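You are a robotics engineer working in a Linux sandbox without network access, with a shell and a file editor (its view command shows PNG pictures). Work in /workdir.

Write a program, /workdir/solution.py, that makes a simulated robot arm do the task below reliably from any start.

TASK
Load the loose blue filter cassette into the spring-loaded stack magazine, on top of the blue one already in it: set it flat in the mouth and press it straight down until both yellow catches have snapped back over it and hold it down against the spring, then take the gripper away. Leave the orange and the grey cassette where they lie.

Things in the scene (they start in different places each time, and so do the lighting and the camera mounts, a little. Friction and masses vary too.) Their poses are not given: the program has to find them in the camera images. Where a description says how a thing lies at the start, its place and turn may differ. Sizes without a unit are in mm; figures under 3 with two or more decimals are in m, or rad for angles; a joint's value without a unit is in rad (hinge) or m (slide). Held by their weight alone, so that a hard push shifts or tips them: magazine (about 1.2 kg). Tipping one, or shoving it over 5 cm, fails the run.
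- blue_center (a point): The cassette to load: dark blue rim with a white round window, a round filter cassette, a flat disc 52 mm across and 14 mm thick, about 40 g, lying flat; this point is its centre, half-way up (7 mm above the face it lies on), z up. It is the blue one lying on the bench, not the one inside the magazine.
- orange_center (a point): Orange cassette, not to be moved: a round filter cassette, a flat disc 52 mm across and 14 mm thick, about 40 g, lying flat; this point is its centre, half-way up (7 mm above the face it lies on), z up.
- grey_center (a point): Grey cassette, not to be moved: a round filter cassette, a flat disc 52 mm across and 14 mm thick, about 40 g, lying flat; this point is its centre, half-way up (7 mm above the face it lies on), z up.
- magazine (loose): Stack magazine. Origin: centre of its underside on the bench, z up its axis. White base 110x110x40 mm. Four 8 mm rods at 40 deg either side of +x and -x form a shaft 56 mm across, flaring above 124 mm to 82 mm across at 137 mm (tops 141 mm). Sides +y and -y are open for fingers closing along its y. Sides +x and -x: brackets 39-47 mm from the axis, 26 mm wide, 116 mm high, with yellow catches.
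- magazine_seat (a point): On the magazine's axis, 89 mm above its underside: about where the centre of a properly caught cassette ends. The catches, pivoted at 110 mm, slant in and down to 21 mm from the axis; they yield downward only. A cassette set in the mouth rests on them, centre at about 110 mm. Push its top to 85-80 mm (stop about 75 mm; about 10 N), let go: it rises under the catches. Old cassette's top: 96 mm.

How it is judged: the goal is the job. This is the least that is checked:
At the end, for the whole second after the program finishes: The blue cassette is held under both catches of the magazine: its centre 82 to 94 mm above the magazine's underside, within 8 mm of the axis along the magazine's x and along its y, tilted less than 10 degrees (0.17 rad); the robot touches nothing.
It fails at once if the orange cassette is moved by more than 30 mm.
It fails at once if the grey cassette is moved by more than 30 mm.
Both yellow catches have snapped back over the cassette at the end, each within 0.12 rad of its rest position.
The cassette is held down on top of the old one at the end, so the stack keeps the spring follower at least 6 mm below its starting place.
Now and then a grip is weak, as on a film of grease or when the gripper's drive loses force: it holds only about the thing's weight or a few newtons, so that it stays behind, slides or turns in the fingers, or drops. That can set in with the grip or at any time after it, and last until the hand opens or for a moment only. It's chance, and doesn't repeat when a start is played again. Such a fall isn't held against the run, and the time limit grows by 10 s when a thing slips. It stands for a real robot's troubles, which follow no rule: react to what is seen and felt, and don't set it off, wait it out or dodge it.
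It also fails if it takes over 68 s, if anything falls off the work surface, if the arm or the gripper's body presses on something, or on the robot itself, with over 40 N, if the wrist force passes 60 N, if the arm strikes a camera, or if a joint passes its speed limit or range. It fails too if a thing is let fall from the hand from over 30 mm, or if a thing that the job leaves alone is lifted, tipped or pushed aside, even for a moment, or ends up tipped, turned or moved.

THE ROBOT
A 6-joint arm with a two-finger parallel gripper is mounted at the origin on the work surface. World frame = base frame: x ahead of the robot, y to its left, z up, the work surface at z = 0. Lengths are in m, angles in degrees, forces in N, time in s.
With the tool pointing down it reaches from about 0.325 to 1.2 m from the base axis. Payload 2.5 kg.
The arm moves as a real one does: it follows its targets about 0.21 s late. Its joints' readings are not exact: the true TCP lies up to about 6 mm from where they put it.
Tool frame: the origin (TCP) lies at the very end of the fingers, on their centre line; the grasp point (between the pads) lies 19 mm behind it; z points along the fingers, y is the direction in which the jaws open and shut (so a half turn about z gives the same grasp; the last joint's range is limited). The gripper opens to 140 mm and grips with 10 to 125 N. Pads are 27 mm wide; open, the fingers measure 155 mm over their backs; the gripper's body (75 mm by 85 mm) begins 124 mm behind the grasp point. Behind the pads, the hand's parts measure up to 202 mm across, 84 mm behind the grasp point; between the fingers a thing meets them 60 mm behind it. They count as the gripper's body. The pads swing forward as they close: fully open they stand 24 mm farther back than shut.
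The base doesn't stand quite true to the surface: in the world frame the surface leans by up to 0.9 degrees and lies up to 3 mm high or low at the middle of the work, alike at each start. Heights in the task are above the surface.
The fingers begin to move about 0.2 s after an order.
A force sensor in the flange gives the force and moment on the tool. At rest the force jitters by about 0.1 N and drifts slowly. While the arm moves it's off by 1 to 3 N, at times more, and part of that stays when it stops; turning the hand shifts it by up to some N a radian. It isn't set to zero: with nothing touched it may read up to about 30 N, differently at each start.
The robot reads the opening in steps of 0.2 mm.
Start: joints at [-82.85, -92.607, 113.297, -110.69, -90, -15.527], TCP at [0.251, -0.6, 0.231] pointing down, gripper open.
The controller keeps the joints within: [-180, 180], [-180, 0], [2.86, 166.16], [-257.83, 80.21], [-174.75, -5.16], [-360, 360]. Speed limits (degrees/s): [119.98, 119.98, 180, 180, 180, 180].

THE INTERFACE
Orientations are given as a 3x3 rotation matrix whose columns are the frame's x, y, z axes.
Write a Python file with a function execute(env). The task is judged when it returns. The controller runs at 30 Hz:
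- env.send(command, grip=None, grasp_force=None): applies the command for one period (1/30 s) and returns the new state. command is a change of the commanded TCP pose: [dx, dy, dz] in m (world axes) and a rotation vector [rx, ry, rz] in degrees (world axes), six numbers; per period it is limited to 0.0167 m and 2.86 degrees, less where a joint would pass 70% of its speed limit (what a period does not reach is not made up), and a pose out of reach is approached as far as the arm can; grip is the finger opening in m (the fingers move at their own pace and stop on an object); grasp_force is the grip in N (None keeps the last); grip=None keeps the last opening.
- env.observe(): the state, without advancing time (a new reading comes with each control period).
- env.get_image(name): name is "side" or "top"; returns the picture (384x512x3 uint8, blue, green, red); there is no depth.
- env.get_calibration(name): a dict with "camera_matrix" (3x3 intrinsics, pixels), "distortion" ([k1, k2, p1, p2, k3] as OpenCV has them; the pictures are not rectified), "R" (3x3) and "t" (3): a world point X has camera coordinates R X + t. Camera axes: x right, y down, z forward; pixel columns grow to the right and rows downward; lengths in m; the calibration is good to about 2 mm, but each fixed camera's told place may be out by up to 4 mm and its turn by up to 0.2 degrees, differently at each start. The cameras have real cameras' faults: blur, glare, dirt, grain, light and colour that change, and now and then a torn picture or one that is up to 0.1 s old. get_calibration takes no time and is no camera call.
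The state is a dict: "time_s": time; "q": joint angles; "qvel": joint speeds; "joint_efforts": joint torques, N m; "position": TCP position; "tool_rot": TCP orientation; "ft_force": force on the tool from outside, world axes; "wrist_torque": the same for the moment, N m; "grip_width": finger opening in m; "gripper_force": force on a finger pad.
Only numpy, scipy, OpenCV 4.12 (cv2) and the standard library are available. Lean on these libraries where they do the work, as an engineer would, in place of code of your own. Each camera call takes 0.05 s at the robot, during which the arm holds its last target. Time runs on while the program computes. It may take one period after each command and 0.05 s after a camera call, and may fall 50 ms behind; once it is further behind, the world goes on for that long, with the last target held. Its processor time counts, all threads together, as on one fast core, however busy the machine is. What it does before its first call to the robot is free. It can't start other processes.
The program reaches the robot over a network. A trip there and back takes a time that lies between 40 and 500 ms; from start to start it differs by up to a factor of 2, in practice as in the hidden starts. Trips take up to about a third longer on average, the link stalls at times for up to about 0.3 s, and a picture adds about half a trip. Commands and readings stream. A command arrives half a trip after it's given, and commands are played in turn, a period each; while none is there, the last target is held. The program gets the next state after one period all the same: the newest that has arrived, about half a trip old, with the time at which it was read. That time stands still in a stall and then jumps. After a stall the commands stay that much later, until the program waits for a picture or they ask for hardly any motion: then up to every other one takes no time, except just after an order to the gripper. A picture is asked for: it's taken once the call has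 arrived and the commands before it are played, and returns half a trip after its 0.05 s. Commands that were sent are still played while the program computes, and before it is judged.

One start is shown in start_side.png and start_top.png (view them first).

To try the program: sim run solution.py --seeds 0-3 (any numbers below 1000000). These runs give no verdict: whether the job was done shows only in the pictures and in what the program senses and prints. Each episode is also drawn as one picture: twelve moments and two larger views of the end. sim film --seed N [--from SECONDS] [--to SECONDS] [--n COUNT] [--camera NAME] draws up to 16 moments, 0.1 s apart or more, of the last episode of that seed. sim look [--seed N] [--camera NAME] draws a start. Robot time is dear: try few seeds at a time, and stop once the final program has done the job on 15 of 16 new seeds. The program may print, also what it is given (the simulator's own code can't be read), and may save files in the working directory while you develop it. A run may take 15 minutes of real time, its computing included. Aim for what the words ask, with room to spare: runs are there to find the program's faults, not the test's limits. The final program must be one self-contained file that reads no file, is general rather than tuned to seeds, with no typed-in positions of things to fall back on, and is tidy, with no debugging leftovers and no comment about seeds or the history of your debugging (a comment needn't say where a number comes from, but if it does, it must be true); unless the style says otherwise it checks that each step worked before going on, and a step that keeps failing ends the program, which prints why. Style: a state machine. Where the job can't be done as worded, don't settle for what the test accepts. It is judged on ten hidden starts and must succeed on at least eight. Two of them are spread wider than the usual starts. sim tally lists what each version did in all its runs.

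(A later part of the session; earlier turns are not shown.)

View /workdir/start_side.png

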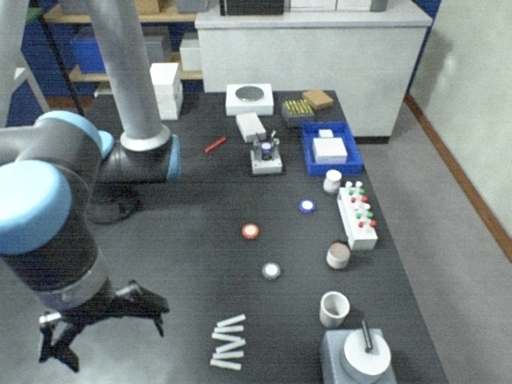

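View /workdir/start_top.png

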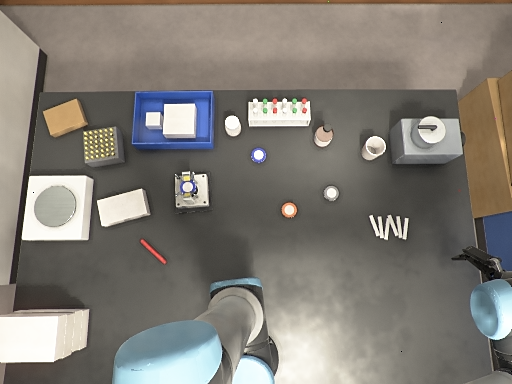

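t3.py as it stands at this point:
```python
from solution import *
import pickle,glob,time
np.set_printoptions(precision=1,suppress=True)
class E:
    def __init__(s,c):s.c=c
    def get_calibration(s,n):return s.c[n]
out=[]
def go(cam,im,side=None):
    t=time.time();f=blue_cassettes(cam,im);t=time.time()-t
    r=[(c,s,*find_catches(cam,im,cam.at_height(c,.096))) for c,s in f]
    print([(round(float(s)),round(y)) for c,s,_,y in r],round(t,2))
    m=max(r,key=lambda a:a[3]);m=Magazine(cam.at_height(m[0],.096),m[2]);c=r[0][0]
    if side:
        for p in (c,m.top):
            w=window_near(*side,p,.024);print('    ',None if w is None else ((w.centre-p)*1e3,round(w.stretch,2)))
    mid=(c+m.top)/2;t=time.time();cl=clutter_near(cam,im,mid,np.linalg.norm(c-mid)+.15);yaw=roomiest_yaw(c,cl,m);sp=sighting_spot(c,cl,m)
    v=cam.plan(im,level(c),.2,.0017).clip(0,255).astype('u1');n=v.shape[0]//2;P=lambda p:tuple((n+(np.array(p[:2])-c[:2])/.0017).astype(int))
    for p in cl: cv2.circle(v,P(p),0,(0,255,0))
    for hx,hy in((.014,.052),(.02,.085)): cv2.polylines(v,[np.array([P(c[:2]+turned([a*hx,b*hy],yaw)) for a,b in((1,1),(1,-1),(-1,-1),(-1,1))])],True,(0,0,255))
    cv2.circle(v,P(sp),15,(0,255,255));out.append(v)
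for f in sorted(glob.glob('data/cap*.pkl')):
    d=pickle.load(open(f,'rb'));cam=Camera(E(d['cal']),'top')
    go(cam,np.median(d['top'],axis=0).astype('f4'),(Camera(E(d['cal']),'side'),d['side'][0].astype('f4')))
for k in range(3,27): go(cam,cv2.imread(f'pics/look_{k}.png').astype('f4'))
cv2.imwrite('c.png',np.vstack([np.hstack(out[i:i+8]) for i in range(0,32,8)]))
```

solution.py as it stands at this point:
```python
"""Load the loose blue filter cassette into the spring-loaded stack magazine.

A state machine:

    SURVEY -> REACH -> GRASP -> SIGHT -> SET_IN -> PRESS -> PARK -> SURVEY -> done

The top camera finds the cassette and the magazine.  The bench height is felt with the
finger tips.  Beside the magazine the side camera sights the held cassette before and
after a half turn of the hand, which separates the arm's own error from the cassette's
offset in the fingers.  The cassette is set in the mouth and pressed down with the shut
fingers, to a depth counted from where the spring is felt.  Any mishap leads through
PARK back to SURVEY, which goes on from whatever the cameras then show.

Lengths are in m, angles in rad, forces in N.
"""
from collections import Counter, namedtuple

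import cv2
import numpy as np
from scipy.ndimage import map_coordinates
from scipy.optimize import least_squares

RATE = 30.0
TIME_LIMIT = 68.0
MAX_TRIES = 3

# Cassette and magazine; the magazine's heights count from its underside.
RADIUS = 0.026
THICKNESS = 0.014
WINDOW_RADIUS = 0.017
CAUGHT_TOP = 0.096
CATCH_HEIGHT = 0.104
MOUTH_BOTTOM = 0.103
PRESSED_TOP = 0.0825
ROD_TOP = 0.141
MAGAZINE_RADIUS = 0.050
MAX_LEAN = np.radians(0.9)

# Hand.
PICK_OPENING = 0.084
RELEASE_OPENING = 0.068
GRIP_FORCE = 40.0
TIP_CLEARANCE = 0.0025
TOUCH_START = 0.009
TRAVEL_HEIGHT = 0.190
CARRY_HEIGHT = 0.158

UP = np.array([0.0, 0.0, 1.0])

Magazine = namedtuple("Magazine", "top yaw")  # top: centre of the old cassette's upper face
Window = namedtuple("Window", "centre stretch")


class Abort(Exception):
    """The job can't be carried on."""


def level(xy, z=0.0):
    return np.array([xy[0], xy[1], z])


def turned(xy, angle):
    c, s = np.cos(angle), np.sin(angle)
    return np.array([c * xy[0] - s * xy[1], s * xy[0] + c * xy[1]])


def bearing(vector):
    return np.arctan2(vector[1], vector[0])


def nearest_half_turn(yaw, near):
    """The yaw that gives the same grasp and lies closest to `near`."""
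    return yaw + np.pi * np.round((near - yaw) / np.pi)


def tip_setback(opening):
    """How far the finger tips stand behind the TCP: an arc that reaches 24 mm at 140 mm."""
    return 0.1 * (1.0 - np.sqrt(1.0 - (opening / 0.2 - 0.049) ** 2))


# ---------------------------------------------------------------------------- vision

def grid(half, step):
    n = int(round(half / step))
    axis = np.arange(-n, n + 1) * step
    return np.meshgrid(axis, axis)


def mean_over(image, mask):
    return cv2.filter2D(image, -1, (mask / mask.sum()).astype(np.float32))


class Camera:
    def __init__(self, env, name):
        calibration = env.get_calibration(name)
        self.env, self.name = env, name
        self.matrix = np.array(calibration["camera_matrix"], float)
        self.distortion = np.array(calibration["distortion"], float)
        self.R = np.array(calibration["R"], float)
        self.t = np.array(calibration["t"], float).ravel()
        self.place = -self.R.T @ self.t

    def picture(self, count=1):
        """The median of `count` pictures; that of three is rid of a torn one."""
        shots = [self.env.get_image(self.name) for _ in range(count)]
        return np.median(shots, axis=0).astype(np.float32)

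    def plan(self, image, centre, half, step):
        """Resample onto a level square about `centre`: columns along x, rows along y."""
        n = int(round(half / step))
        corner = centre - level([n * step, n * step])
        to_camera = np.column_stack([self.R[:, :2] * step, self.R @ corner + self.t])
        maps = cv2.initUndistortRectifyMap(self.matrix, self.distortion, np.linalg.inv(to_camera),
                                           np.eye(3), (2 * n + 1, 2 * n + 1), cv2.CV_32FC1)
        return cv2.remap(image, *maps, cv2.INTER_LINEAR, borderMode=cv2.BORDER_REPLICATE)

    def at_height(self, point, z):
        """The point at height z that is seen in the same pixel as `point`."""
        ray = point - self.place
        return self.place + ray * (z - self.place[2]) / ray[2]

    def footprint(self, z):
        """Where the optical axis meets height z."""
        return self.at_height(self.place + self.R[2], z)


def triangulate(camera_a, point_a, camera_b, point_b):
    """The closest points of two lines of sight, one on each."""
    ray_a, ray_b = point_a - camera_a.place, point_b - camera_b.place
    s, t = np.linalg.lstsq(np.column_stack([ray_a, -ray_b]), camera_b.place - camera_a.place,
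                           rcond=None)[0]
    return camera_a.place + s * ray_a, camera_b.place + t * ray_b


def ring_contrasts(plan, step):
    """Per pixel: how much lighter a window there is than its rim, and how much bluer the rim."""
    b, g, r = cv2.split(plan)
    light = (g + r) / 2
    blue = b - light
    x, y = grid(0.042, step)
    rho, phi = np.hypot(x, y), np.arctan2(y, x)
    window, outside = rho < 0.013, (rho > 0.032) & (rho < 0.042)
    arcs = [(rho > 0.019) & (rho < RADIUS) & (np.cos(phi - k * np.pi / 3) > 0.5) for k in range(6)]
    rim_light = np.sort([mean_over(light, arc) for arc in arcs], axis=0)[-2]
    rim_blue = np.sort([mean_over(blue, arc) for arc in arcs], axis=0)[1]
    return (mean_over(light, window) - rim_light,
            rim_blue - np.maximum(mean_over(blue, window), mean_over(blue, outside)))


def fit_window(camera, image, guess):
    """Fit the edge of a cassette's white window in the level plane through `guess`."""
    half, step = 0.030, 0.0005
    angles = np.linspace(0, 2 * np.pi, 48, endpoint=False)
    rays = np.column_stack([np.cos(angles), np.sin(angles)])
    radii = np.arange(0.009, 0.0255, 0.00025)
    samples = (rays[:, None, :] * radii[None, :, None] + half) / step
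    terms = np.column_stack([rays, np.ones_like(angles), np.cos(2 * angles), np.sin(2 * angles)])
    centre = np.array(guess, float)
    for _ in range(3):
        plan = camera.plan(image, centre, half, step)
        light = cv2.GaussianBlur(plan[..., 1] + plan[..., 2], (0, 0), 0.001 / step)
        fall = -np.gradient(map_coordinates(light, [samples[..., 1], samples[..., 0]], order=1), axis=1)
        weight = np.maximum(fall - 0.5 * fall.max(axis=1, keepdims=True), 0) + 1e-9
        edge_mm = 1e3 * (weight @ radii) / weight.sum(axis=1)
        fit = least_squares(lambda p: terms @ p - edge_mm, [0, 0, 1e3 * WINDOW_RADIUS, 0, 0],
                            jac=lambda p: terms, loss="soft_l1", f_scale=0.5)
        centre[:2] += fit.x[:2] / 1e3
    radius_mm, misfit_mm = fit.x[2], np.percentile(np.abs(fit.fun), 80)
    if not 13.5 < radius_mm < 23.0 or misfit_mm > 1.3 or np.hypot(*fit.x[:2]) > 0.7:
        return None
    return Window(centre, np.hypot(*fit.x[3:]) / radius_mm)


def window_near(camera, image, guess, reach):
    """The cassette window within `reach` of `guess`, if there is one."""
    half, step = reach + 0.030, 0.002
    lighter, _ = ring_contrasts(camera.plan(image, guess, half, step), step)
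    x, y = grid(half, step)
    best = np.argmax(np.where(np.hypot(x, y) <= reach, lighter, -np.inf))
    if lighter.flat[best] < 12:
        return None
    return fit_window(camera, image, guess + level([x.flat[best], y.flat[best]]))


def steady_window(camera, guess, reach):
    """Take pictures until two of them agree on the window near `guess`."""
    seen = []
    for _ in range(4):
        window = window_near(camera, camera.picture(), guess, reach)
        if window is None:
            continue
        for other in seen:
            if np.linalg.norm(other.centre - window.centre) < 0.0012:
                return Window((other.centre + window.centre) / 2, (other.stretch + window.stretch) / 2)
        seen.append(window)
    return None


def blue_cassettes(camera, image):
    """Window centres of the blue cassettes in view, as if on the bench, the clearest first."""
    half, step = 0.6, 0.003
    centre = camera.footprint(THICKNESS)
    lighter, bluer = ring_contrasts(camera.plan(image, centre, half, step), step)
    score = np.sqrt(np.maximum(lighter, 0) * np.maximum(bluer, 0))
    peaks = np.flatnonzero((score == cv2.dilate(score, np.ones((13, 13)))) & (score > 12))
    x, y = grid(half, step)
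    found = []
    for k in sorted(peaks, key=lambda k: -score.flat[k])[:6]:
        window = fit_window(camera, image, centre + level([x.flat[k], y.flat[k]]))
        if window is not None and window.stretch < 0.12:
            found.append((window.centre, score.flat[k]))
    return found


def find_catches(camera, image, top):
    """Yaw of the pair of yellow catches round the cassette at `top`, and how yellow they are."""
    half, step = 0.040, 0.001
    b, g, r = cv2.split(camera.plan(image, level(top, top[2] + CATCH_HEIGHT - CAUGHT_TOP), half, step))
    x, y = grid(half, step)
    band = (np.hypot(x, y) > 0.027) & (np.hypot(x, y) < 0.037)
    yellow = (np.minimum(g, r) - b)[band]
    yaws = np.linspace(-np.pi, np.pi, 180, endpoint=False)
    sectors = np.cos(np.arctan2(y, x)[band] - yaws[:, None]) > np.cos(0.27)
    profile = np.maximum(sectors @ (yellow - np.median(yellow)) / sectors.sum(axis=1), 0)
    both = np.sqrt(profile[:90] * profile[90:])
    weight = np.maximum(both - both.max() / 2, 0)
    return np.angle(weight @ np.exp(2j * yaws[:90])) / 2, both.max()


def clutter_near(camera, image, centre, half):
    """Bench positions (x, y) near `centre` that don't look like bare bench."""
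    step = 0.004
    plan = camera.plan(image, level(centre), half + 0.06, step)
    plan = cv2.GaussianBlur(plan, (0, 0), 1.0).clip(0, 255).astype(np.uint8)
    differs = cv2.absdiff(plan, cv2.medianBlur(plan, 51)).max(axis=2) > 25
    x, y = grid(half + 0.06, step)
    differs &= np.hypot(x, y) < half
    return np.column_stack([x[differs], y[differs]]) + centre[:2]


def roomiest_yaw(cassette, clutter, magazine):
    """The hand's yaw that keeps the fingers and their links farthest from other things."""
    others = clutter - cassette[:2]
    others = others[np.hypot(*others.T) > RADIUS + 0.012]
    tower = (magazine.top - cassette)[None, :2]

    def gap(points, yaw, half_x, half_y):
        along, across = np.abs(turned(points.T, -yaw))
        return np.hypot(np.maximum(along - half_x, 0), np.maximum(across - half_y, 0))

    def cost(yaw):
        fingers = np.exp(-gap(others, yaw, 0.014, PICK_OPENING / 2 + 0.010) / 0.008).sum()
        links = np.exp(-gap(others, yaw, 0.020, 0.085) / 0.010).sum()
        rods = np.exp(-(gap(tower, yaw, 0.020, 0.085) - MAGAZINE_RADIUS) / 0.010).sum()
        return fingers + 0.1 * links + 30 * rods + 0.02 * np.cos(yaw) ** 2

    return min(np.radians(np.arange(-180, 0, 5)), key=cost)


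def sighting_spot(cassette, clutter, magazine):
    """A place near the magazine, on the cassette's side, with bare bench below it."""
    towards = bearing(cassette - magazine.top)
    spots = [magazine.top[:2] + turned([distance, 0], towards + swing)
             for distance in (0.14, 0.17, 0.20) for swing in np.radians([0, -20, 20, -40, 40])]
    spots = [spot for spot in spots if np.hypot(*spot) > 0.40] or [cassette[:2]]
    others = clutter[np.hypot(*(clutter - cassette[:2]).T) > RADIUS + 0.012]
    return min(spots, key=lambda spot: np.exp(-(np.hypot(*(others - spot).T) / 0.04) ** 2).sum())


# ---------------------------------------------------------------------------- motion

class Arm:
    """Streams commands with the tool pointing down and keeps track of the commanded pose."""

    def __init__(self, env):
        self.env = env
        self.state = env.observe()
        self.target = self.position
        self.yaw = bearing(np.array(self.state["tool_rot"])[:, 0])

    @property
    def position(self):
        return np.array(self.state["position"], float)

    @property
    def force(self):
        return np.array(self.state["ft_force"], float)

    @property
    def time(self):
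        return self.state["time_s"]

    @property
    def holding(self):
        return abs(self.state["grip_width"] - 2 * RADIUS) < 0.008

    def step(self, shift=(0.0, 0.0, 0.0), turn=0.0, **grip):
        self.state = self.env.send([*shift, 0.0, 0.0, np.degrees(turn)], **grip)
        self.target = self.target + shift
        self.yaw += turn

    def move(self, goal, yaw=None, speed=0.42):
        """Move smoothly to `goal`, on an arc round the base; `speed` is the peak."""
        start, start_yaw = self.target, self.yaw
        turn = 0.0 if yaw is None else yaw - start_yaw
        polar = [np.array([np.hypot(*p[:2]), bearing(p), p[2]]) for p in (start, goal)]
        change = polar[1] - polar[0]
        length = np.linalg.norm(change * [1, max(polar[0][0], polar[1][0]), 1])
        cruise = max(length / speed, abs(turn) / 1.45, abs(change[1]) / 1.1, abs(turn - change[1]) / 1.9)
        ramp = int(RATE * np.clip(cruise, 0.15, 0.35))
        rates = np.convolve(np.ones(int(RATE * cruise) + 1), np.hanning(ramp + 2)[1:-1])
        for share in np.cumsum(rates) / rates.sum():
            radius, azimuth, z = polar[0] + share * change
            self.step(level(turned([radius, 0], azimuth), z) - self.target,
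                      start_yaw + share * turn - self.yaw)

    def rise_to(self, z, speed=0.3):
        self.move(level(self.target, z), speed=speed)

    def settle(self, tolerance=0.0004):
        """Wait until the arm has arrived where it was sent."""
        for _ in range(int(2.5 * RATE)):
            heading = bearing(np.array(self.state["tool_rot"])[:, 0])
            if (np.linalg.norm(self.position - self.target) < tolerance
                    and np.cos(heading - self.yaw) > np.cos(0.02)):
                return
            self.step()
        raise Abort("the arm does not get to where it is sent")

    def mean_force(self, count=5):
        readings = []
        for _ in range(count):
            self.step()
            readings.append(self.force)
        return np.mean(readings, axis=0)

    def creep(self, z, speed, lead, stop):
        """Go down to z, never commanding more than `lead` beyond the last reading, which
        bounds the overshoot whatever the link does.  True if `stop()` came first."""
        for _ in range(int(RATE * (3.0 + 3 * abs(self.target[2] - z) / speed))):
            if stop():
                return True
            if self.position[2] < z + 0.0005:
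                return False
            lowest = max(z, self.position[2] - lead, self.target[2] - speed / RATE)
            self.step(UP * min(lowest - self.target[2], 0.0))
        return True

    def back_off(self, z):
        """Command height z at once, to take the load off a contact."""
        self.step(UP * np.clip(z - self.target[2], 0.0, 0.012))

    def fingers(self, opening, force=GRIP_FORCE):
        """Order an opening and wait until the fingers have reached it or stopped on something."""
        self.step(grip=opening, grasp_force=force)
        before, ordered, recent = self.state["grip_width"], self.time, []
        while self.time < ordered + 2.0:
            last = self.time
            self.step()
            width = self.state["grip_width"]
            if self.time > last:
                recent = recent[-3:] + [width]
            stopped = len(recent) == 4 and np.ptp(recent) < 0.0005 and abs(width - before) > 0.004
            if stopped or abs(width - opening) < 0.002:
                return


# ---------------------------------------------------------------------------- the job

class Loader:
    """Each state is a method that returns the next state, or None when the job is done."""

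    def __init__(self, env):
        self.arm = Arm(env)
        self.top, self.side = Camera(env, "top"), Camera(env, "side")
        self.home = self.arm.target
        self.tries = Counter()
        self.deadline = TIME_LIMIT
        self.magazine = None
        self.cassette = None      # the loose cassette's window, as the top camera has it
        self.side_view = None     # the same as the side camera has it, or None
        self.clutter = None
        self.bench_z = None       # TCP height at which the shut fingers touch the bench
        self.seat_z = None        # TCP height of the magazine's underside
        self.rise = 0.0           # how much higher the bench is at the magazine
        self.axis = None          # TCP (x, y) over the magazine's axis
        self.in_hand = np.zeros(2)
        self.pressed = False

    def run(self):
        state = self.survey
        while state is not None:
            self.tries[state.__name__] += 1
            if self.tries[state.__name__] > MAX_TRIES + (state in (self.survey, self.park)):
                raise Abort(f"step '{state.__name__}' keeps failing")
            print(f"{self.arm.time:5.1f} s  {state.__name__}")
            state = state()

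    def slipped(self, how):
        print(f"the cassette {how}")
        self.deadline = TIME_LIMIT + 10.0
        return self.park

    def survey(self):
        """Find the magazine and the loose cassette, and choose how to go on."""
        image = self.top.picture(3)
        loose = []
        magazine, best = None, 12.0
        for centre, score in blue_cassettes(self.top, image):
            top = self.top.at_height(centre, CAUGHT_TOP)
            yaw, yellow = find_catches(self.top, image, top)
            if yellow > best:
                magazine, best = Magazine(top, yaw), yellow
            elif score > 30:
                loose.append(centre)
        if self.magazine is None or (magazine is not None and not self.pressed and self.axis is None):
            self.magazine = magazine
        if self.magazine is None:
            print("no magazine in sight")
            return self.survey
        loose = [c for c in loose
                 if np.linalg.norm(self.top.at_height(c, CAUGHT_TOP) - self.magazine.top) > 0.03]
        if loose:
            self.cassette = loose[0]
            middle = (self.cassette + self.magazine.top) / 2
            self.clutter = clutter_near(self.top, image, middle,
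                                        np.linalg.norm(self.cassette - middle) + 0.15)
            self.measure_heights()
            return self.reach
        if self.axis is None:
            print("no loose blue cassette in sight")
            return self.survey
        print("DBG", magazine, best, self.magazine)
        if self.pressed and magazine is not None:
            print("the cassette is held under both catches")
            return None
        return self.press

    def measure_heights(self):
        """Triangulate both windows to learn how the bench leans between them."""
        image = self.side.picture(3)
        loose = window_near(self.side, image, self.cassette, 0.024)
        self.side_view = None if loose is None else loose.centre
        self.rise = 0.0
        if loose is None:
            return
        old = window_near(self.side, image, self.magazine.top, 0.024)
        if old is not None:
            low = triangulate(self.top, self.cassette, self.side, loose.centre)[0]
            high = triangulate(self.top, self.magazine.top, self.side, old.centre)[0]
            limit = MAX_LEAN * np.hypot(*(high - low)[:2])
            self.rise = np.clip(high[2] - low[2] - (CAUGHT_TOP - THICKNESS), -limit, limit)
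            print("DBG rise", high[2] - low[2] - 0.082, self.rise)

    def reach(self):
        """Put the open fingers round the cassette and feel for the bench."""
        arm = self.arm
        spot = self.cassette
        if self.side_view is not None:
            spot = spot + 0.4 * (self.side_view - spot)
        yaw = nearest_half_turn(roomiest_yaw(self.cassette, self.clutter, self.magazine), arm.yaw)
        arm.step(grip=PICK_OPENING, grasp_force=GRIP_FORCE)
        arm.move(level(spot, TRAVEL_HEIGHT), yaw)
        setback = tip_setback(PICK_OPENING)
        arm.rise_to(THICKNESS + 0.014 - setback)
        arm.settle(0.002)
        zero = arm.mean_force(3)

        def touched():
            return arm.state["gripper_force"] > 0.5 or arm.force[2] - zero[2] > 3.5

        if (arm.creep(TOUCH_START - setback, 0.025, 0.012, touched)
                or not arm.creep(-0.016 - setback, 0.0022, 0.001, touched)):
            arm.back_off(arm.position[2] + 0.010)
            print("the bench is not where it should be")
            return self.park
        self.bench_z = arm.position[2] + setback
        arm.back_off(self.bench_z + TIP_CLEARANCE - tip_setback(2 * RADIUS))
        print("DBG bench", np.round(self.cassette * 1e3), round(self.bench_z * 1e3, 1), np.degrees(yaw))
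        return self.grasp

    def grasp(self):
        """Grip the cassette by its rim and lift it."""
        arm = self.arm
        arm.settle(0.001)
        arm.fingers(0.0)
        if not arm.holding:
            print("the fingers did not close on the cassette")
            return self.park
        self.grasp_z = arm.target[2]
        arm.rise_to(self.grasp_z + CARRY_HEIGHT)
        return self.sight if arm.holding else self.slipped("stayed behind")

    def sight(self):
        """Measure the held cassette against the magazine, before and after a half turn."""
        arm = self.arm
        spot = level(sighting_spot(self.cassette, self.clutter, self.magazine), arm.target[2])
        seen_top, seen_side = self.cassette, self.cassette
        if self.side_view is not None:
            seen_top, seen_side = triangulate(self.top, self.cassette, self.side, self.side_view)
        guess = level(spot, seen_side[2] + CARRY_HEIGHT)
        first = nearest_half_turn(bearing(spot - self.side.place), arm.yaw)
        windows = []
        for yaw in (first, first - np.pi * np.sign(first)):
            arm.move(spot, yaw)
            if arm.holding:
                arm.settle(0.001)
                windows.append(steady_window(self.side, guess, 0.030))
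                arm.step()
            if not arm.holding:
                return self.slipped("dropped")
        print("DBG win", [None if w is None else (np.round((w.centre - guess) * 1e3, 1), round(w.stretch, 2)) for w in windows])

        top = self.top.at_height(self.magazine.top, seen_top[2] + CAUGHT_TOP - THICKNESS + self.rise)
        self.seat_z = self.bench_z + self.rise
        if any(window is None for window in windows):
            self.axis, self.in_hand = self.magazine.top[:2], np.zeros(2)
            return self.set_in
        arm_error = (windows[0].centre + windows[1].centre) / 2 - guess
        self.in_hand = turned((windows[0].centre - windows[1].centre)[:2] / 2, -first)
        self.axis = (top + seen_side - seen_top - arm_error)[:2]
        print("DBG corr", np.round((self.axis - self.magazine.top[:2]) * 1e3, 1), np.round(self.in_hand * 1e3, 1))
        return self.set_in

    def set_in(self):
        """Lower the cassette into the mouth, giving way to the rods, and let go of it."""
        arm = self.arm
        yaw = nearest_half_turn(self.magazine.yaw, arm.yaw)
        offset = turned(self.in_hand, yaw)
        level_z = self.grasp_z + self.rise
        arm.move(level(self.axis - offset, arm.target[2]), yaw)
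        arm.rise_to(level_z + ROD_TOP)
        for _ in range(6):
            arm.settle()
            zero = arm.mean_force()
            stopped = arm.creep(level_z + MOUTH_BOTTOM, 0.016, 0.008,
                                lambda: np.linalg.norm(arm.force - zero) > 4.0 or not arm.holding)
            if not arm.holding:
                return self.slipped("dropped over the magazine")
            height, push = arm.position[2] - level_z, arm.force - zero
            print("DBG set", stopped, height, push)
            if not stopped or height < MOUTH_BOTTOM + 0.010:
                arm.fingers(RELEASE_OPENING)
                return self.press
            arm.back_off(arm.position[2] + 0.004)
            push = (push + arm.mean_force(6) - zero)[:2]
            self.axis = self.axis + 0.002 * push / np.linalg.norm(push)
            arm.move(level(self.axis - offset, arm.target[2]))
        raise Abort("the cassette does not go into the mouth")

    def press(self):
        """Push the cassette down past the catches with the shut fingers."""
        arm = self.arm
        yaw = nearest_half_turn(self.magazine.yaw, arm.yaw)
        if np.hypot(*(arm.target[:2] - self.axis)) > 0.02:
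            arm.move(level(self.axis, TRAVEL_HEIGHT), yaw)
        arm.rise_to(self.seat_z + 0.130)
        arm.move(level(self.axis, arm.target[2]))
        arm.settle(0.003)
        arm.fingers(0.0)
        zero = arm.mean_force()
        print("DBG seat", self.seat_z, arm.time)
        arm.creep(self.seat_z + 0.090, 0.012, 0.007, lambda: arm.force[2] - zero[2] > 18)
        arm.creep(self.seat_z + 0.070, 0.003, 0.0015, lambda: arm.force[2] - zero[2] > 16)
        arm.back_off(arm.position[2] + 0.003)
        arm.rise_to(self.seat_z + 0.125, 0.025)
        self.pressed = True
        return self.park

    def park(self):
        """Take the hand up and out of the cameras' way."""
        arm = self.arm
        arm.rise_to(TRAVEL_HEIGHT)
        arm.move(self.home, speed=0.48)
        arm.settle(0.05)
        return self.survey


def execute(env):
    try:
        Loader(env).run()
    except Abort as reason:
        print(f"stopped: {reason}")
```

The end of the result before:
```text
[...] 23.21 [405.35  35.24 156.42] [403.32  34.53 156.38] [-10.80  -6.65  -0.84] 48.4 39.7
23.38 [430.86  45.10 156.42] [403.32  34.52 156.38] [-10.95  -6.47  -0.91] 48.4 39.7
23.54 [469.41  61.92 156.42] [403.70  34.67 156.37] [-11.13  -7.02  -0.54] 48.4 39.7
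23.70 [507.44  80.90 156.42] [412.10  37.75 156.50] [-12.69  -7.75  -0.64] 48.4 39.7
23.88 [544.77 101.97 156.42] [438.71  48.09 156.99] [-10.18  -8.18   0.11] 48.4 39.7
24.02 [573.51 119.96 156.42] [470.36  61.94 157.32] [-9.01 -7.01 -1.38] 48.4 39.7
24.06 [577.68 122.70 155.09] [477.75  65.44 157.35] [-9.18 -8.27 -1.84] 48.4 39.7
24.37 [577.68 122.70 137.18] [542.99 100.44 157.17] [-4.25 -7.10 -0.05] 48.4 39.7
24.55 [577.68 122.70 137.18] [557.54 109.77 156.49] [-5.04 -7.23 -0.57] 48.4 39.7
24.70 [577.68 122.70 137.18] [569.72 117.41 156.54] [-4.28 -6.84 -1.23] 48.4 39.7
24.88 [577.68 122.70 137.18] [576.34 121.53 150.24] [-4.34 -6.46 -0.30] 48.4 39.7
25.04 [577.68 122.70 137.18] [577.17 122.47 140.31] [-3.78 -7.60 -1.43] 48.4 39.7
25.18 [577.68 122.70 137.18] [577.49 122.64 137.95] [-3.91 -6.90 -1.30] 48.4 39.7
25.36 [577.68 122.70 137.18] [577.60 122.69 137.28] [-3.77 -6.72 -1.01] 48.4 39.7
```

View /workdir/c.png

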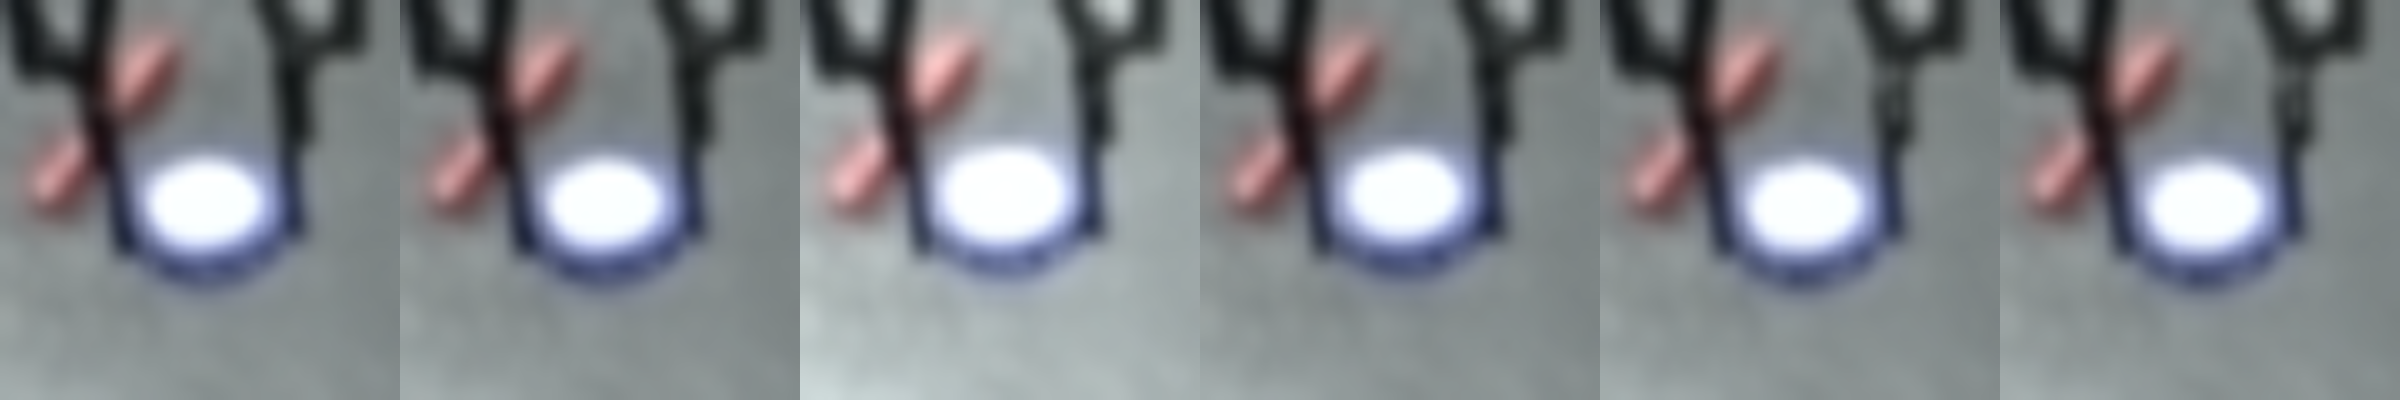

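```bash
cd /workdir; cat > t4.py <<'E'
import re,pickle,glob
src=open('solution.py').read().replace("    if not 13.5 <","    print('   fit',np.round(fit.x,2),round(misfit_mm,2),np.round(centre*1e3,1))\n    if not 13.5 <").replace("        window = fit_window(camera, image, centre + level","        print(score.flat[k],lighter.flat[k],bluer.flat[k])\n        window = fit_window(camera, image, centre + level")
exec(src)
class E:
    def __init__(s,c):s.c=c
    def get_calibration(s,n):return s.c[n]
d=pickle.load(open('data/run_6629.pkl','rb'));cam=Camera(E(d['cal']),'top');sc=Camera(E(d['cal']),'side')
blue_cassettes(cam,cv2.imread('pics/look_8.png').astype('f4'))
for n,k,im in d['im']:
    if n=='side' and k>0: window_near(sc,im.astype('f4'),np.array([.4034,.0345,.171]),.03)
print(sorted(set(round(s['grip_width']*1e3,3) for s in d['log'] if .045<s['grip_width']<.052)))
E
python3 t4.py
```

```text
63.62538 90.2648 44.847927
   fit [-0.   -0.   18.07 -0.17 -0.02] 0.77 [ 653.1 -112.7   14. ]
22.211292 41.459305 11.899416
   fit [ 0.07 -0.82 12.78 -3.28  0.36] 3.56 [771.1 206.3  14. ]
20.78613 31.366318 13.774752
   fit [ 0.24 -0.39 14.08 -4.47 -0.05] 2.21 [774.1 231.4  14. ]
   fit [-0.04 -0.04 21.19 -0.68 -0.34] 0.55 [404.8  32.  171. ]
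   fit [-0.03 -0.05 21.11 -0.63 -0.28] 0.54 [404.9  32.  171. ]
   fit [-0.62  1.28 22.76 -0.17 -0.19] 0.57 [405.4  35.3 171. ]
   fit [-1.200e-01 -1.000e-02  2.128e+01 -5.600e-01 -2.500e-01] 0.51 [404.6  36.4 171. ]
   fit [-0.04 -0.   21.14 -0.62 -0.28] 0.67 [404.9  30.4 171. ]
   fit [-0.03  0.   21.14 -0.62 -0.28] 0.65 [404.9  30.4 171. ]
[48.36, 48.856, 49.104, 51.832]
```

```bash
cd /workdir; python3 - <<'E'
s=open('solution.py').read()
def rep(a,b):
    global s
    assert s.count(a)==1,a
    s=s.replace(a,b)
def between(a,b,new):
    global s
    i=s.index(a);j=s.index(b,i);s=s[:i]+new+s[j:]
rep("radii = np.arange(0.009, 0.0255, 0.00025)","radii = np.arange(0.009, 0.028, 0.00025)")
rep("13.5 < radius_mm < 23.0","13.5 < radius_mm < 24.5")
rep("    for _ in range(3):\n        plan","    for _ in range(4):\n        plan")
between("def blue_cassettes","def clutter_near",'''def windows_at_peaks(camera, image, score, least, centre, half, step):
    """Centres of the round windows at the peaks of a score map, the highest first."""
    peaks = np.flatnonzero((score == cv2.dilate(score, np.ones((13, 13)))) & (score > least))
    x, y = grid(half, step)
    for k in sorted(peaks, key=lambda k: -score.flat[k])[:5]:
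        window = fit_window(camera, image, centre + level([x.flat[k], y.flat[k]]))
        print("DBG peak", round(score.flat[k]), window)
        if window is not None and window.stretch < 0.15:
            yield window.centre


def find_loose_cassette(camera, image, magazine):
    """The window centre of the blue cassette that lies on the bench, if there is one."""
    half, step = 0.6, 0.003
    centre = camera.footprint(THICKNESS)
    lighter, bluer = ring_contrasts(camera.plan(image, centre, half, step), step)
    score = np.sqrt(np.maximum(lighter, 0) * np.maximum(bluer, 0))
    x, y = grid(half, step)
    stack = camera.at_height(magazine.top, THICKNESS) - centre
    score[np.hypot(x - stack[0], y - stack[1]) < 0.035] = 0
    return next(windows_at_peaks(camera, image, score, 28, centre, half, step), None)


def find_magazine(camera, image):
    """Look for a window with a yellow catch on either side and blue rim between them."""
    half, step = 0.55, 0.003
    centre = camera.footprint(CAUGHT_TOP)
    b, g, r = cv2.split(camera.plan(image, centre, half, step))
    x, y = grid(0.036, step)
    rho, phi = np.hypot(x, y), np.arctan2(y, x)
    blue = b - (g + r) / 2
    neutral = mean_over(blue, rho < 0.013)
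    angles = np.arange(16) * np.pi / 8
    catch = [neutral - mean_over(blue, (rho > 0.024) & (rho < 0.035) & (np.cos(phi - a) > 0.96))
             for a in angles]
    rim = [mean_over(blue, (rho > 0.019) & (rho < RADIUS) & (np.cos(phi - a) > 0.7)) - neutral
           for a in angles]
    score = np.sqrt(np.max([np.maximum(np.minimum(catch[k], catch[k + 8]), 0)
                            * np.maximum(np.minimum(rim[k + 4], rim[k - 4]), 0) for k in range(8)], axis=0))
    top = next(windows_at_peaks(camera, image, score, 12, centre, half, step), None)
    return None if top is None else Magazine(top, catch_yaw(camera, image, top))


def sector_means(values, x, y, radii, yaws, spread):
    """Mean of `values` in the ring between `radii`, within `spread` of each of `yaws`."""
    band = (np.hypot(x, y) > radii[0]) & (np.hypot(x, y) < radii[1])
    sectors = np.cos(np.arctan2(y, x)[band] - yaws[:, None]) > np.cos(spread)
    return sectors @ values[band] / sectors.sum(axis=1)


def catch_yaw(camera, image, top):
    """The direction in which the two yellow catches lie from the cassette at `top`."""
    half, step = 0.040, 0.001
    b, g, r = cv2.split(camera.plan(image, level(top, CATCH_HEIGHT), half, step))
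    yaws = np.linspace(-np.pi, np.pi, 180, endpoint=False)
    yellow = sector_means(np.minimum(g, r) - b, *grid(half, step), (0.027, 0.037), yaws, 0.27)
    yellow = np.maximum(yellow - np.median(yellow), 0)
    both = np.sqrt(yellow[:90] * yellow[90:])
    return np.angle(np.maximum(both - both.max() / 2, 0) @ np.exp(2j * yaws[:90])) / 2


def catches_cover_rim(camera, image, magazine):
    """Whether both catches hide the blue rim of the uppermost cassette."""
    half, step = 0.030, 0.001
    b, g, r = cv2.split(camera.plan(image, magazine.top, half, step))
    blue = b - (g + r) / 2
    x, y = grid(half, step)
    blue -= blue[np.hypot(x, y) < 0.013].mean()
    rim = sector_means(blue, x, y, (0.021, RADIUS), magazine.yaw + np.arange(4) * np.pi / 2, 0.25)
    print("DBG cover", np.round(rim))
    return max(rim[0], rim[2]) < 0.3 * (rim[1] + rim[3]) / 2


''')
between("# ---------------------------------------------------------------------------- motion","class Arm",'''def locate_in_hand(sightings, slide_shift, grasp_yaw, grasp_offset):
    """Weighted least squares for the arm's error, the cassette's offset in the fingers (tool
    axes) and how far it has slid down them.

    A sighting's offset from the TCP is the sum of the three; a slide looks like a shift of
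    `slide_shift` per unit.  `grasp_offset` is where the cassette lay, from the gripping TCP.
    """
    rows = []

    def observe(coefficients, value, sigma):
        rows.append(np.append(coefficients, value) / sigma)

    unit = np.eye(4 + len(sightings))
    error, offset, slides = unit[:2], unit[2:4], unit[4:]
    for k in range(2):
        observe(error[k], grasp_offset[k], 0.004)
    observe(offset[0], 0.0, 0.005)
    observe(offset[1], 0.0, 0.0005)
    along_pads = turned([1.0, 0.0], grasp_yaw)
    observe(along_pads @ error + offset[0], along_pads @ grasp_offset, 0.002)
    for slide, sighting in zip(slides, sightings):
        observe(slide, sighting.slide, 0.003 if sighting.slide > 0 else 0.0004)
        if sighting.offset is not None:
            model = error + turned(offset, sighting.yaw) + np.outer(slide_shift, slide)
            for k in range(2):
                observe(model[k], sighting.offset[k], 0.0005)
    rows = np.array(rows)
    solution = np.linalg.lstsq(rows[:, :-1], rows[:, -1], rcond=None)[0]
    return solution[:2], solution[2:4], solution[-1]


# ---------------------------------------------------------------------------- motion

''')
rep('Window = namedtuple("Window", "centre stretch")','Window = namedtuple("Window", "centre stretch")\nSighting = namedtuple("Sighting", "yaw offset slide")')
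rep("MOUTH_BOTTOM = 0.103\n","MOUTH_BOTTOM = 0.103\nMOUTH_TOP = MOUTH_BOTTOM + THICKNESS\n")
rep("ROD_TOP = 0.141\n","FLARE_FOOT = 0.124\nROD_TOP = 0.141\n")
rep("TOUCH_START = 0.009\n","TOUCH_START = 0.009\nSLIDE_PER_WIDTH = 9.0  # the pads yield more as the load slides towards their tips\n")
rep("        return abs(self.state[\"grip_width\"] - 2 * RADIUS) < 0.008","        return abs(self.width - 2 * RADIUS) < 0.012")
rep("    @property\n    def holding","    @property\n    def width(self):\n        return self.state[\"grip_width\"]\n\n    @property\n    def pads_loaded(self):\n        return self.state[\"gripper_force\"] > 0.3\n\n    @property\n    def holding")
rep("if self.position[2] < z + 0.0005:","if self.target[2] < z + 1e-6 and self.position[2] < z + 0.0012:")
between("    def fingers(","# -------",'''    def fingers(self, opening):
        """Order an opening and wait until the fingers have reached it or stopped on something."""
        self.step(grip=opening, grasp_force=GRIP_FORCE)
        before, ordered, recent = self.width, self.time, []
        while self.time < ordered + 2.0 and abs(self.width - opening) > 0.002:
            last = self.time
            self.step()
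            if self.time > last:
                recent = recent[-3:] + [self.width]
            if len(recent) == 4 and np.ptp(recent) < 0.0005 and abs(self.width - before) > 0.004:
                return


''')
between("class Loader","def execute",'''class Loader:
    """Each state is a method that returns the next state, or None when the job is done."""

    def __init__(self, env):
        self.arm = Arm(env)
        self.top, self.side = Camera(env, "top"), Camera(env, "side")
        self.home = self.arm.target
        self.tries = Counter()
        self.deadline = TIME_LIMIT
        self.magazine = None
        self.cassette = None      # the loose cassette's window, as the top camera has it
        self.side_view = None     # the same as the side camera has it, if it does
        self.clutter = None
        self.rise = 0.0           # how much higher the bench is at the magazine
        self.bench = None         # TCP position at which the shut fingers would touch the bench
        self.grip = None
        self.axis = None          # TCP position at the centre of the magazine's underside
        self.in_hand = None       # the held cassette's offset from the TCP, in tool axes
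        self.slide = 0.0          # how far it has slid down the fingers
        self.felt_caught = False

    def run(self):
        state = self.survey
        while state is not None:
            name = state.__name__
            self.tries[name] += 1
            if self.tries[name] > MAX_TRIES * (2 if state in (self.survey, self.park) else 1):
                raise Abort(f"step '{name}' keeps failing")
            print(f"{self.arm.time:5.1f} s  {name}")
            state = state()
        print("done: the cassette is held under the catches")

    def slipped(self, how):
        print(f"the cassette {how}")
        self.deadline = TIME_LIMIT + SLIP_ALLOWANCE
        return self.park

    def has_time_for(self, seconds):
        return self.arm.time + seconds < self.deadline

    def survey(self):
        """Find the magazine and the loose cassette, and choose how to go on."""
        image = self.top.picture(3)
        seen = find_magazine(self.top, image)
        if self.felt_caught:
            if seen is not None and catches_cover_rim(self.top, image, seen):
                return None
            print("the catches are not seen over the cassette")
            if not self.has_time_for(PRESS_TIME):
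                raise Abort("the catch was felt but not seen, and no time is left to press again")
            return self.press
        if seen is None and self.magazine is None:
            print("no magazine in sight")
            return self.survey
        magazine = seen or self.magazine
        self.cassette = find_loose_cassette(self.top, image, magazine)
        if self.cassette is None:
            print("no blue cassette in sight on the bench")
            return self.survey if self.axis is None else self.press
        self.magazine = magazine
        middle = (self.cassette + magazine.top) / 2
        self.clutter = clutter_near(self.top, image, middle, np.linalg.norm(self.cassette - middle) + 0.18)
        self.measure_heights()
        return self.reach

    def measure_heights(self):
        """Triangulate both windows to learn how the bench leans between them."""
        image = self.side.picture(3)
        loose = window_near(self.side, image, self.cassette, 0.024)
        old = window_near(self.side, image, self.magazine.top, 0.028)
        self.side_view = None if loose is None else loose.centre
        self.rise = 0.0
        if loose is not None and old is not None:
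            low = triangulate(self.top, self.cassette, self.side, loose.centre)[0]
            high = triangulate(self.top, self.magazine.top, self.side, old.centre)[0]
            limit = MAX_LEAN * np.hypot(*(high - low)[:2])
            self.rise = np.clip(high[2] - low[2] - (CAUGHT_TOP - THICKNESS), -limit, limit)
            print("DBG rise", np.round([low[2] - 0.014, high[2] - low[2] - 0.082, self.rise], 4))

    def reach(self):
        """Put the open fingers round the cassette and feel for the bench."""
        arm = self.arm
        spot = self.cassette
        if self.side_view is not None:
            spot = spot + 0.4 * (self.side_view - spot)
        clear = TOUCH_START
        if self.bench is not None:
            clear = min(clear, self.bench[2] + 0.003 + MAX_LEAN * np.hypot(*(spot - self.bench)[:2]))
        yaw = nearest_half_turn(roomiest_yaw(self.cassette, self.clutter, self.magazine), arm.yaw)
        setback = tip_setback(PICK_OPENING)
        arm.step(grip=PICK_OPENING, grasp_force=GRIP_FORCE)
        arm.move(level(spot, TRAVEL_HEIGHT), yaw)
        arm.rise_to(TOUCH_START + THICKNESS - setback)
        arm.settle(0.002)
        zero = arm.mean_force(3)

        def touched():
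            return arm.pads_loaded or arm.force[2] - zero[2] > 4.0

        if (arm.creep(clear - setback, 0.025, 0.012, touched)
                or not arm.creep(-0.016 - setback, 0.0022, 0.001, touched)):
            arm.back_off(arm.position[2] + 0.010)
            print("the bench is not where it should be")
            return self.park
        self.bench = level(spot, arm.position[2] + setback)
        arm.back_off(self.bench[2] + TIP_CLEARANCE - tip_setback(2 * RADIUS))
        print("DBG bench", np.round(self.bench * 1e3, 1), np.degrees(yaw), np.round(self.magazine.top * 1e3))
        return self.grasp

    def grasp(self):
        """Grip the cassette by its rim and lift it."""
        arm = self.arm
        arm.settle(0.001)
        arm.fingers(0.0)
        if not arm.holding:
            print("the fingers did not close on the cassette")
            arm.fingers(PICK_OPENING)
            return self.park
        self.grip = Grip(arm.target, arm.yaw, arm.width)
        arm.rise_to(self.grip.position[2] + CARRY_HEIGHT)
        return self.sight if arm.holding else self.slipped("stayed behind")

    def felt_slide(self):
        return np.clip(SLIDE_PER_WIDTH * (self.grip.width - self.arm.width), 0.0, 0.010)

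    def sight(self):
        """Measure the held cassette beside the magazine, before and after a half turn."""
        arm = self.arm
        spot = level(sighting_spot(self.cassette, self.clutter, self.magazine), arm.target[2])
        by_top, by_side = self.cassette, self.cassette
        if self.side_view is not None:
            by_top, by_side = triangulate(self.top, self.cassette, self.side, self.side_view)
        expected = level(spot, by_side[2] + CARRY_HEIGHT)
        ray = expected - self.side.place
        first = nearest_half_turn(bearing(ray), arm.yaw)
        sightings = []
        for yaw in (first, first - np.pi * np.sign(first)):
            arm.move(spot, yaw)
            arm.settle(0.001)
            window = steady_window(self.side, expected, 0.030) if arm.holding else None
            arm.step()
            if not arm.holding:
                return self.slipped("dropped")
            offset = None if window is None else (window.centre - expected)[:2]
            sightings.append(Sighting(yaw, offset, self.felt_slide()))
            print("DBG win", None if window is None else (np.round(offset * 1e3, 1), round(window.stretch, 2)), self.felt_slide())
        error, self.in_hand, self.slide = locate_in_hand(
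            sightings, ray[:2] / ray[2], self.grip.yaw, (by_side - self.grip.position)[:2])
        top = self.top.at_height(self.magazine.top, by_top[2] + CAUGHT_TOP - THICKNESS + self.rise)
        self.axis = level((top + by_side - by_top)[:2] - error, self.bench[2] + self.rise)
        print("DBG corr", np.round((self.axis - self.magazine.top)[:2] * 1e3, 1), np.round(self.in_hand * 1e3, 1), round(self.slide * 1e3, 1))
        return self.set_in

    def set_in(self):
        """Lower the cassette into the mouth, giving way to the rods, and let go of it."""
        arm = self.arm
        yaw = nearest_half_turn(self.magazine.yaw, arm.yaw)
        offset = level(turned(self.in_hand, yaw))
        arm.move(level(self.axis - offset, arm.target[2]), yaw)
        # The TCP height that would put the cassette's bottom level with the magazine's.
        floor = self.grip.position[2] + self.rise + max(self.slide, self.felt_slide())
        arm.rise_to(floor + ROD_TOP)
        for _ in range(5):
            arm.settle(0.001)
            zero = arm.mean_force(4)
            blocked = arm.creep(floor + MOUTH_BOTTOM, 0.014, 0.007,
                                lambda: np.linalg.norm(arm.force - zero) > 4.0 or not arm.holding)
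            if not arm.holding:
                return self.slipped("dropped at the magazine")
            height, push = arm.position[2] - floor, arm.force - zero
            print("DBG set", blocked, round(height, 4), np.round(push, 1), self.felt_slide())
            if not blocked:
                break
            arm.back_off(arm.position[2] + (0.001 if height < MOUTH_TOP else 0.003))
            if height < MOUTH_TOP:
                break
            push = level(push + arm.mean_force(6) - zero)
            self.axis = self.axis + 0.002 * push / np.linalg.norm(push)
            arm.move(level(self.axis - offset, arm.target[2]))
        if height > FLARE_FOOT + 0.003:
            raise Abort("the cassette does not go into the mouth")
        arm.fingers(RELEASE_OPENING)
        return self.press

    def press(self):
        """Push the cassette down past the catches with the shut fingers, and feel it stay down."""
        arm = self.arm
        if np.hypot(*(arm.target - self.axis)[:2]) > 0.02:
            arm.move(level(self.axis, TRAVEL_HEIGHT), nearest_half_turn(self.magazine.yaw, arm.yaw))
        arm.rise_to(self.axis[2] + ROD_TOP - 0.005)
        arm.move(level(self.axis, arm.target[2]))
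        arm.settle(0.003)
        arm.fingers(0.0)
        if arm.width > 0.005:
            raise Abort("the cassette stands askew in the mouth")
        zero = arm.mean_force(3)

        def load():
            return arm.force[2] - zero[2]

        def touched():
            return arm.pads_loaded or load() > 3.5

        def jammed():
            return load() > 18.0

        if not arm.creep(self.axis[2] + CAUGHT_TOP - 0.008, 0.016, 0.008, touched):
            raise Abort("nothing is felt in the magazine")
        first_touch = arm.position[2] - self.axis[2]
        in_mouth = first_touch > (CAUGHT_TOP + MOUTH_TOP) / 2 - 0.002
        if not in_mouth and self.tries["press"] == 1:
            arm.back_off(arm.position[2] + 0.010)
            raise Abort("the cassette is neither on the bench nor in the mouth")
        mismatch = first_touch - (MOUTH_TOP if in_mouth else CAUGHT_TOP)
        floor = self.axis[2] + np.clip(mismatch, -0.005, 0.005)
        # If the touch came far from its expected height, the hard stop may too: end slowly.
        slow_stretch = 0.007 if abs(mismatch) > 0.005 else 0.0
        if (arm.creep(floor + PRESSED_TOP + slow_stretch, 0.016, 0.008, jammed)
                or arm.creep(floor + PRESSED_TOP, 0.003, 0.0013, jammed)):
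            arm.back_off(arm.position[2] + 0.003)
        deepest, force = arm.position[2] - floor, load()
        for _ in range(int(0.3 * RATE)):
            arm.step()

        # The spring follows the fingers up only as far as the catches let it.
        followed_to = arm.position[2]
        while arm.position[2] < floor + MOUTH_TOP - 0.005 and arm.target[2] < floor + ROD_TOP:
            arm.step(UP * 0.030 / RATE)
            if arm.pads_loaded:
                followed_to = arm.position[2]
        self.felt_caught = deepest < PRESSED_TOP + 0.006 and followed_to - floor < CAUGHT_TOP + 0.006
        print("DBG press", np.round(np.array([self.axis[2], mismatch, deepest, followed_to - floor]) * 1e3, 1), force)
        if not self.felt_caught:
            print("the cassette did not stay down")
            return self.press
        if self.has_time_for(LOOK_TIME):
            return self.park
        arm.rise_to(TRAVEL_HEIGHT)
        return None

    def park(self):
        """Take the hand up and out of the cameras' way."""
        arm = self.arm
        arm.rise_to(TRAVEL_HEIGHT)
        arm.move(self.home, speed=0.48)
        arm.settle(0.05)
        return self.survey


''')
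rep('Sighting = ','Grip = namedtuple("Grip", "position yaw width")\nSighting = ')
rep("MAX_TRIES = 3\n","SLIP_ALLOWANCE = 10.0\nLOOK_TIME = 9.0    # enough to park and survey\nPRESS_TIME = 16.0  # enough to come back and press\nMAX_TRIES = 3\n")
open('solution.py','w').write(s)
E
cat > t3.py <<'E'
from solution import *
import pickle,glob,time,builtins,solution
np.set_printoptions(precision=1,suppress=True)
solution.print=lambda *a:print(a[1] if 'cover' in a[0] else (a[1],a[2] is not None),end=' ')
class E:
    def __init__(s,c):s.c=c
    def get_calibration(s,n):return s.c[n]
def go(cam,im,side=None):
    t=time.time();m=find_magazine(cam,im);t=time.time()-t
    if m is None: print('NOMAG');return
    c=find_loose_cassette(cam,im,m);print(catches_cover_rim(cam,im,m),m.top*1e3,round(np.degrees(m.yaw)),c*1e3,round(t,2))
    if side:
        for p in (c,m.top):
            w=window_near(*side,p,.028);print('    ',None if w is None else ((w.centre-p)*1e3,round(w.stretch,2)))
for f in sorted(glob.glob('data/cap*.pkl')):
    d=pickle.load(open(f,'rb'));cam=Camera(E(d['cal']),'top')
    go(cam,np.median(d['top'],axis=0).astype('f4'),(Camera(E(d['cal']),'side'),d['side'][0].astype('f4')))
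for k in range(3,27): go(cam,cv2.imread(f'pics/look_{k}.png').astype('f4'))
E
python3 t3.py
```

```text
(59, True) (97, True) [-70.  62. -69.  66.] True [584.6 127.4  96. ] -21 [ 583.  -259.5   14. ] 0.49
     (array([1.3, 1.2, 0. ]), np.float64(0.01))
     (array([-0. , -2.6,  0. ]), np.float64(0.1))
(36, True) (89, True) [ -3.  41. -64.  81.] True [624.9 276.7  96. ] 6 [ 685.1 -131.1   14. ] 0.34
     (array([  3.9, -11.1,   0. ]), np.float64(0.04))
     (array([  5. , -18.1,   0. ]), np.float64(0.12))
(36, True) (102, True) [-37.  46. -65.  82.] True [494.8 288.3  96. ] -12 [ 463.7 -210.4   14. ] 0.44
     (array([ 0.7, -1.5,  0. ]), np.float64(0.06))
     None
(45, True) (96, True) [-59.  47. -64.  80.] True [440.5 330.6  96. ] -13 [ 512.2 -142.    14. ] 0.32
     (array([-1.6,  2.5,  0. ]), np.float64(0.04))
     None
(58, True) (95, True) [-64.  50. -64.  83.] True [552.9 253.1  96. ] -20 [ 537.1 -278.2   14. ] 0.38
     (array([-1.4,  3. ,  0. ]), np.float64(0.04))
     (array([-3.4, -4.7,  0. ]), np.float64(0.13))
(39, True) (96, True) [-35.  30. -62.  67.] True [595.7 287.4  96. ] 6 [538.4  14.3  14. ] 0.42
     (array([ 0.4, -4.3,  0. ]), np.float64(0.06))
     (array([  1.1, -12.9,   0. ]), np.float64(0.11))
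(58, True) (96, True) [-50.  63. -74.  77.] True [496.5 264.5  96. ] -4 [ 492.7 -294.9   14. ] 0.43
     (array([1.9, 5.4, 0. ]), np.float64(0.02))
     None
(29, True) (105, True) [-33.  41. -33.  34.] True [583.9 120.6  96. ] -23 [ 472.2 -124.1   14. ] 0.41
     (array([-4.8, -2.6,  0. ]), np.float64(0.07))
     None
(49, True) (100, True) [-61.  48. -79.  77.] True [470.  190.9  96. ] -11 [ 526.  -116.1   14. ] 0.37
(59, True) (97, True) [-67.  71. -73.  81.] True [505.  188.8  96. ] 13 [ 554.8 -284.4   14. ] 0.34
(51, True) (94, True) [-61.  56. -83.  69.] True [437.1 144.5  96. ] -10 [ 503.9 -130.7   14. ] 0.44
(50, True) (90, True) [-60.  43. -78.  62.] True [506.9 236.   96. ] 18 [ 434.2 -379.4   14. ] 0.45
(56, True) (96, True) [-50.  77. -59.  89.] True [540.6 270.8  96. ] 22 [ 685.2 -189.3   14. ] 0.32
(36, False) (19, False) (13, False) (13, False) NOMAG
(39, True) (95, True) [-49.  48. -53.  67.] True [690.9   4.1  96. ] -6 [539.3 -14.6  14. ] 0.36
(52, True) (101, True) [-59.  54. -94.  62.] True [508.3 141.2  96. ] 10 [516.   25.3  14. ] 0.33
(47, True) (88, True) [-47.  52. -67.  66.] True [494.8 141.2  96. ] -11 [565.5  -2.2  14. ] 0.34
(55, True) (88, True) [-39.  68. -83.  69.] True [651.4 175.6  96. ] -11 [ 452.7 -245.    14. ] 0.37
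(56, True) (89, True) [-53.  59. -75.  73.] True [548.6 218.7  96. ] -2 [ 419.9 -109.5   14. ] 0.31
(44, True) (83, True) [-59.  63. -54.  67.] True [581.6 166.7  96. ] 14 [ 472.8 -123.2   14. ] 0.33
(48, True) (97, True) [-53.  40. -61.  86.] True [510.1 341.4  96. ] -26 [ 525.8 -175.5   14. ] 0.32
(53, True) (93, True) [-49.  60. -75.  64.] True [627.6  63.6  96. ] 0 [554.6 -56.8  14. ] 0.33
(57, True) (93, True) [-36.  69. -66.  82.] True [711.7   6.7  96. ] 8 [ 463.1 -192.1   14. ] 0.35
(36, True) (76, True) [-18.  53. -47.  53.] True [572.  245.6  96. ] 17 [ 505.7 -169.    14. ] 0.31
(38, True) (75, True) [-29.  33. -46.  55.] True [474.6 187.   96. ] 23 [529.8 -49.5  14. ] 0.32
(50, True) (94, True) [-37.  64. -66.  84.] True [524.7 181.4  96. ] -7 [ 611. -210.   14.] 0.32
(44, True) (81, True) [-50.  32. -73.  66.] True [540.4 289.   96. ] -13 [ 576.  -120.8   14. ] 0.32
(62, True) (89, True) [-62.  53. -73.  80.] True [634.4 224.2  96. ] -18 [537.   -0.7  14. ] 0.32
(56, True) (93, True) [-57.  70. -76.  66.] True [602.7  83.5  96. ] 7 [ 666.3 -133.3   14. ] 0.29
(43, True) (94, True) [-42.  43. -74.  64.] True [508.5 104.8  96. ] 4 [ 667.8 -154.2   14. ] 0.3
(28, True) (90, True) [-27.  31. -56.  48.] True [625.7  96.4  96. ] -14 [ 599.6 -151.9   14. ] 0.3
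(53, True) (69, True) [-59.  53. -79.  68.] True [530.2 127.5  96. ] -17 [ 449.5 -184.2   14. ] 0.3
```

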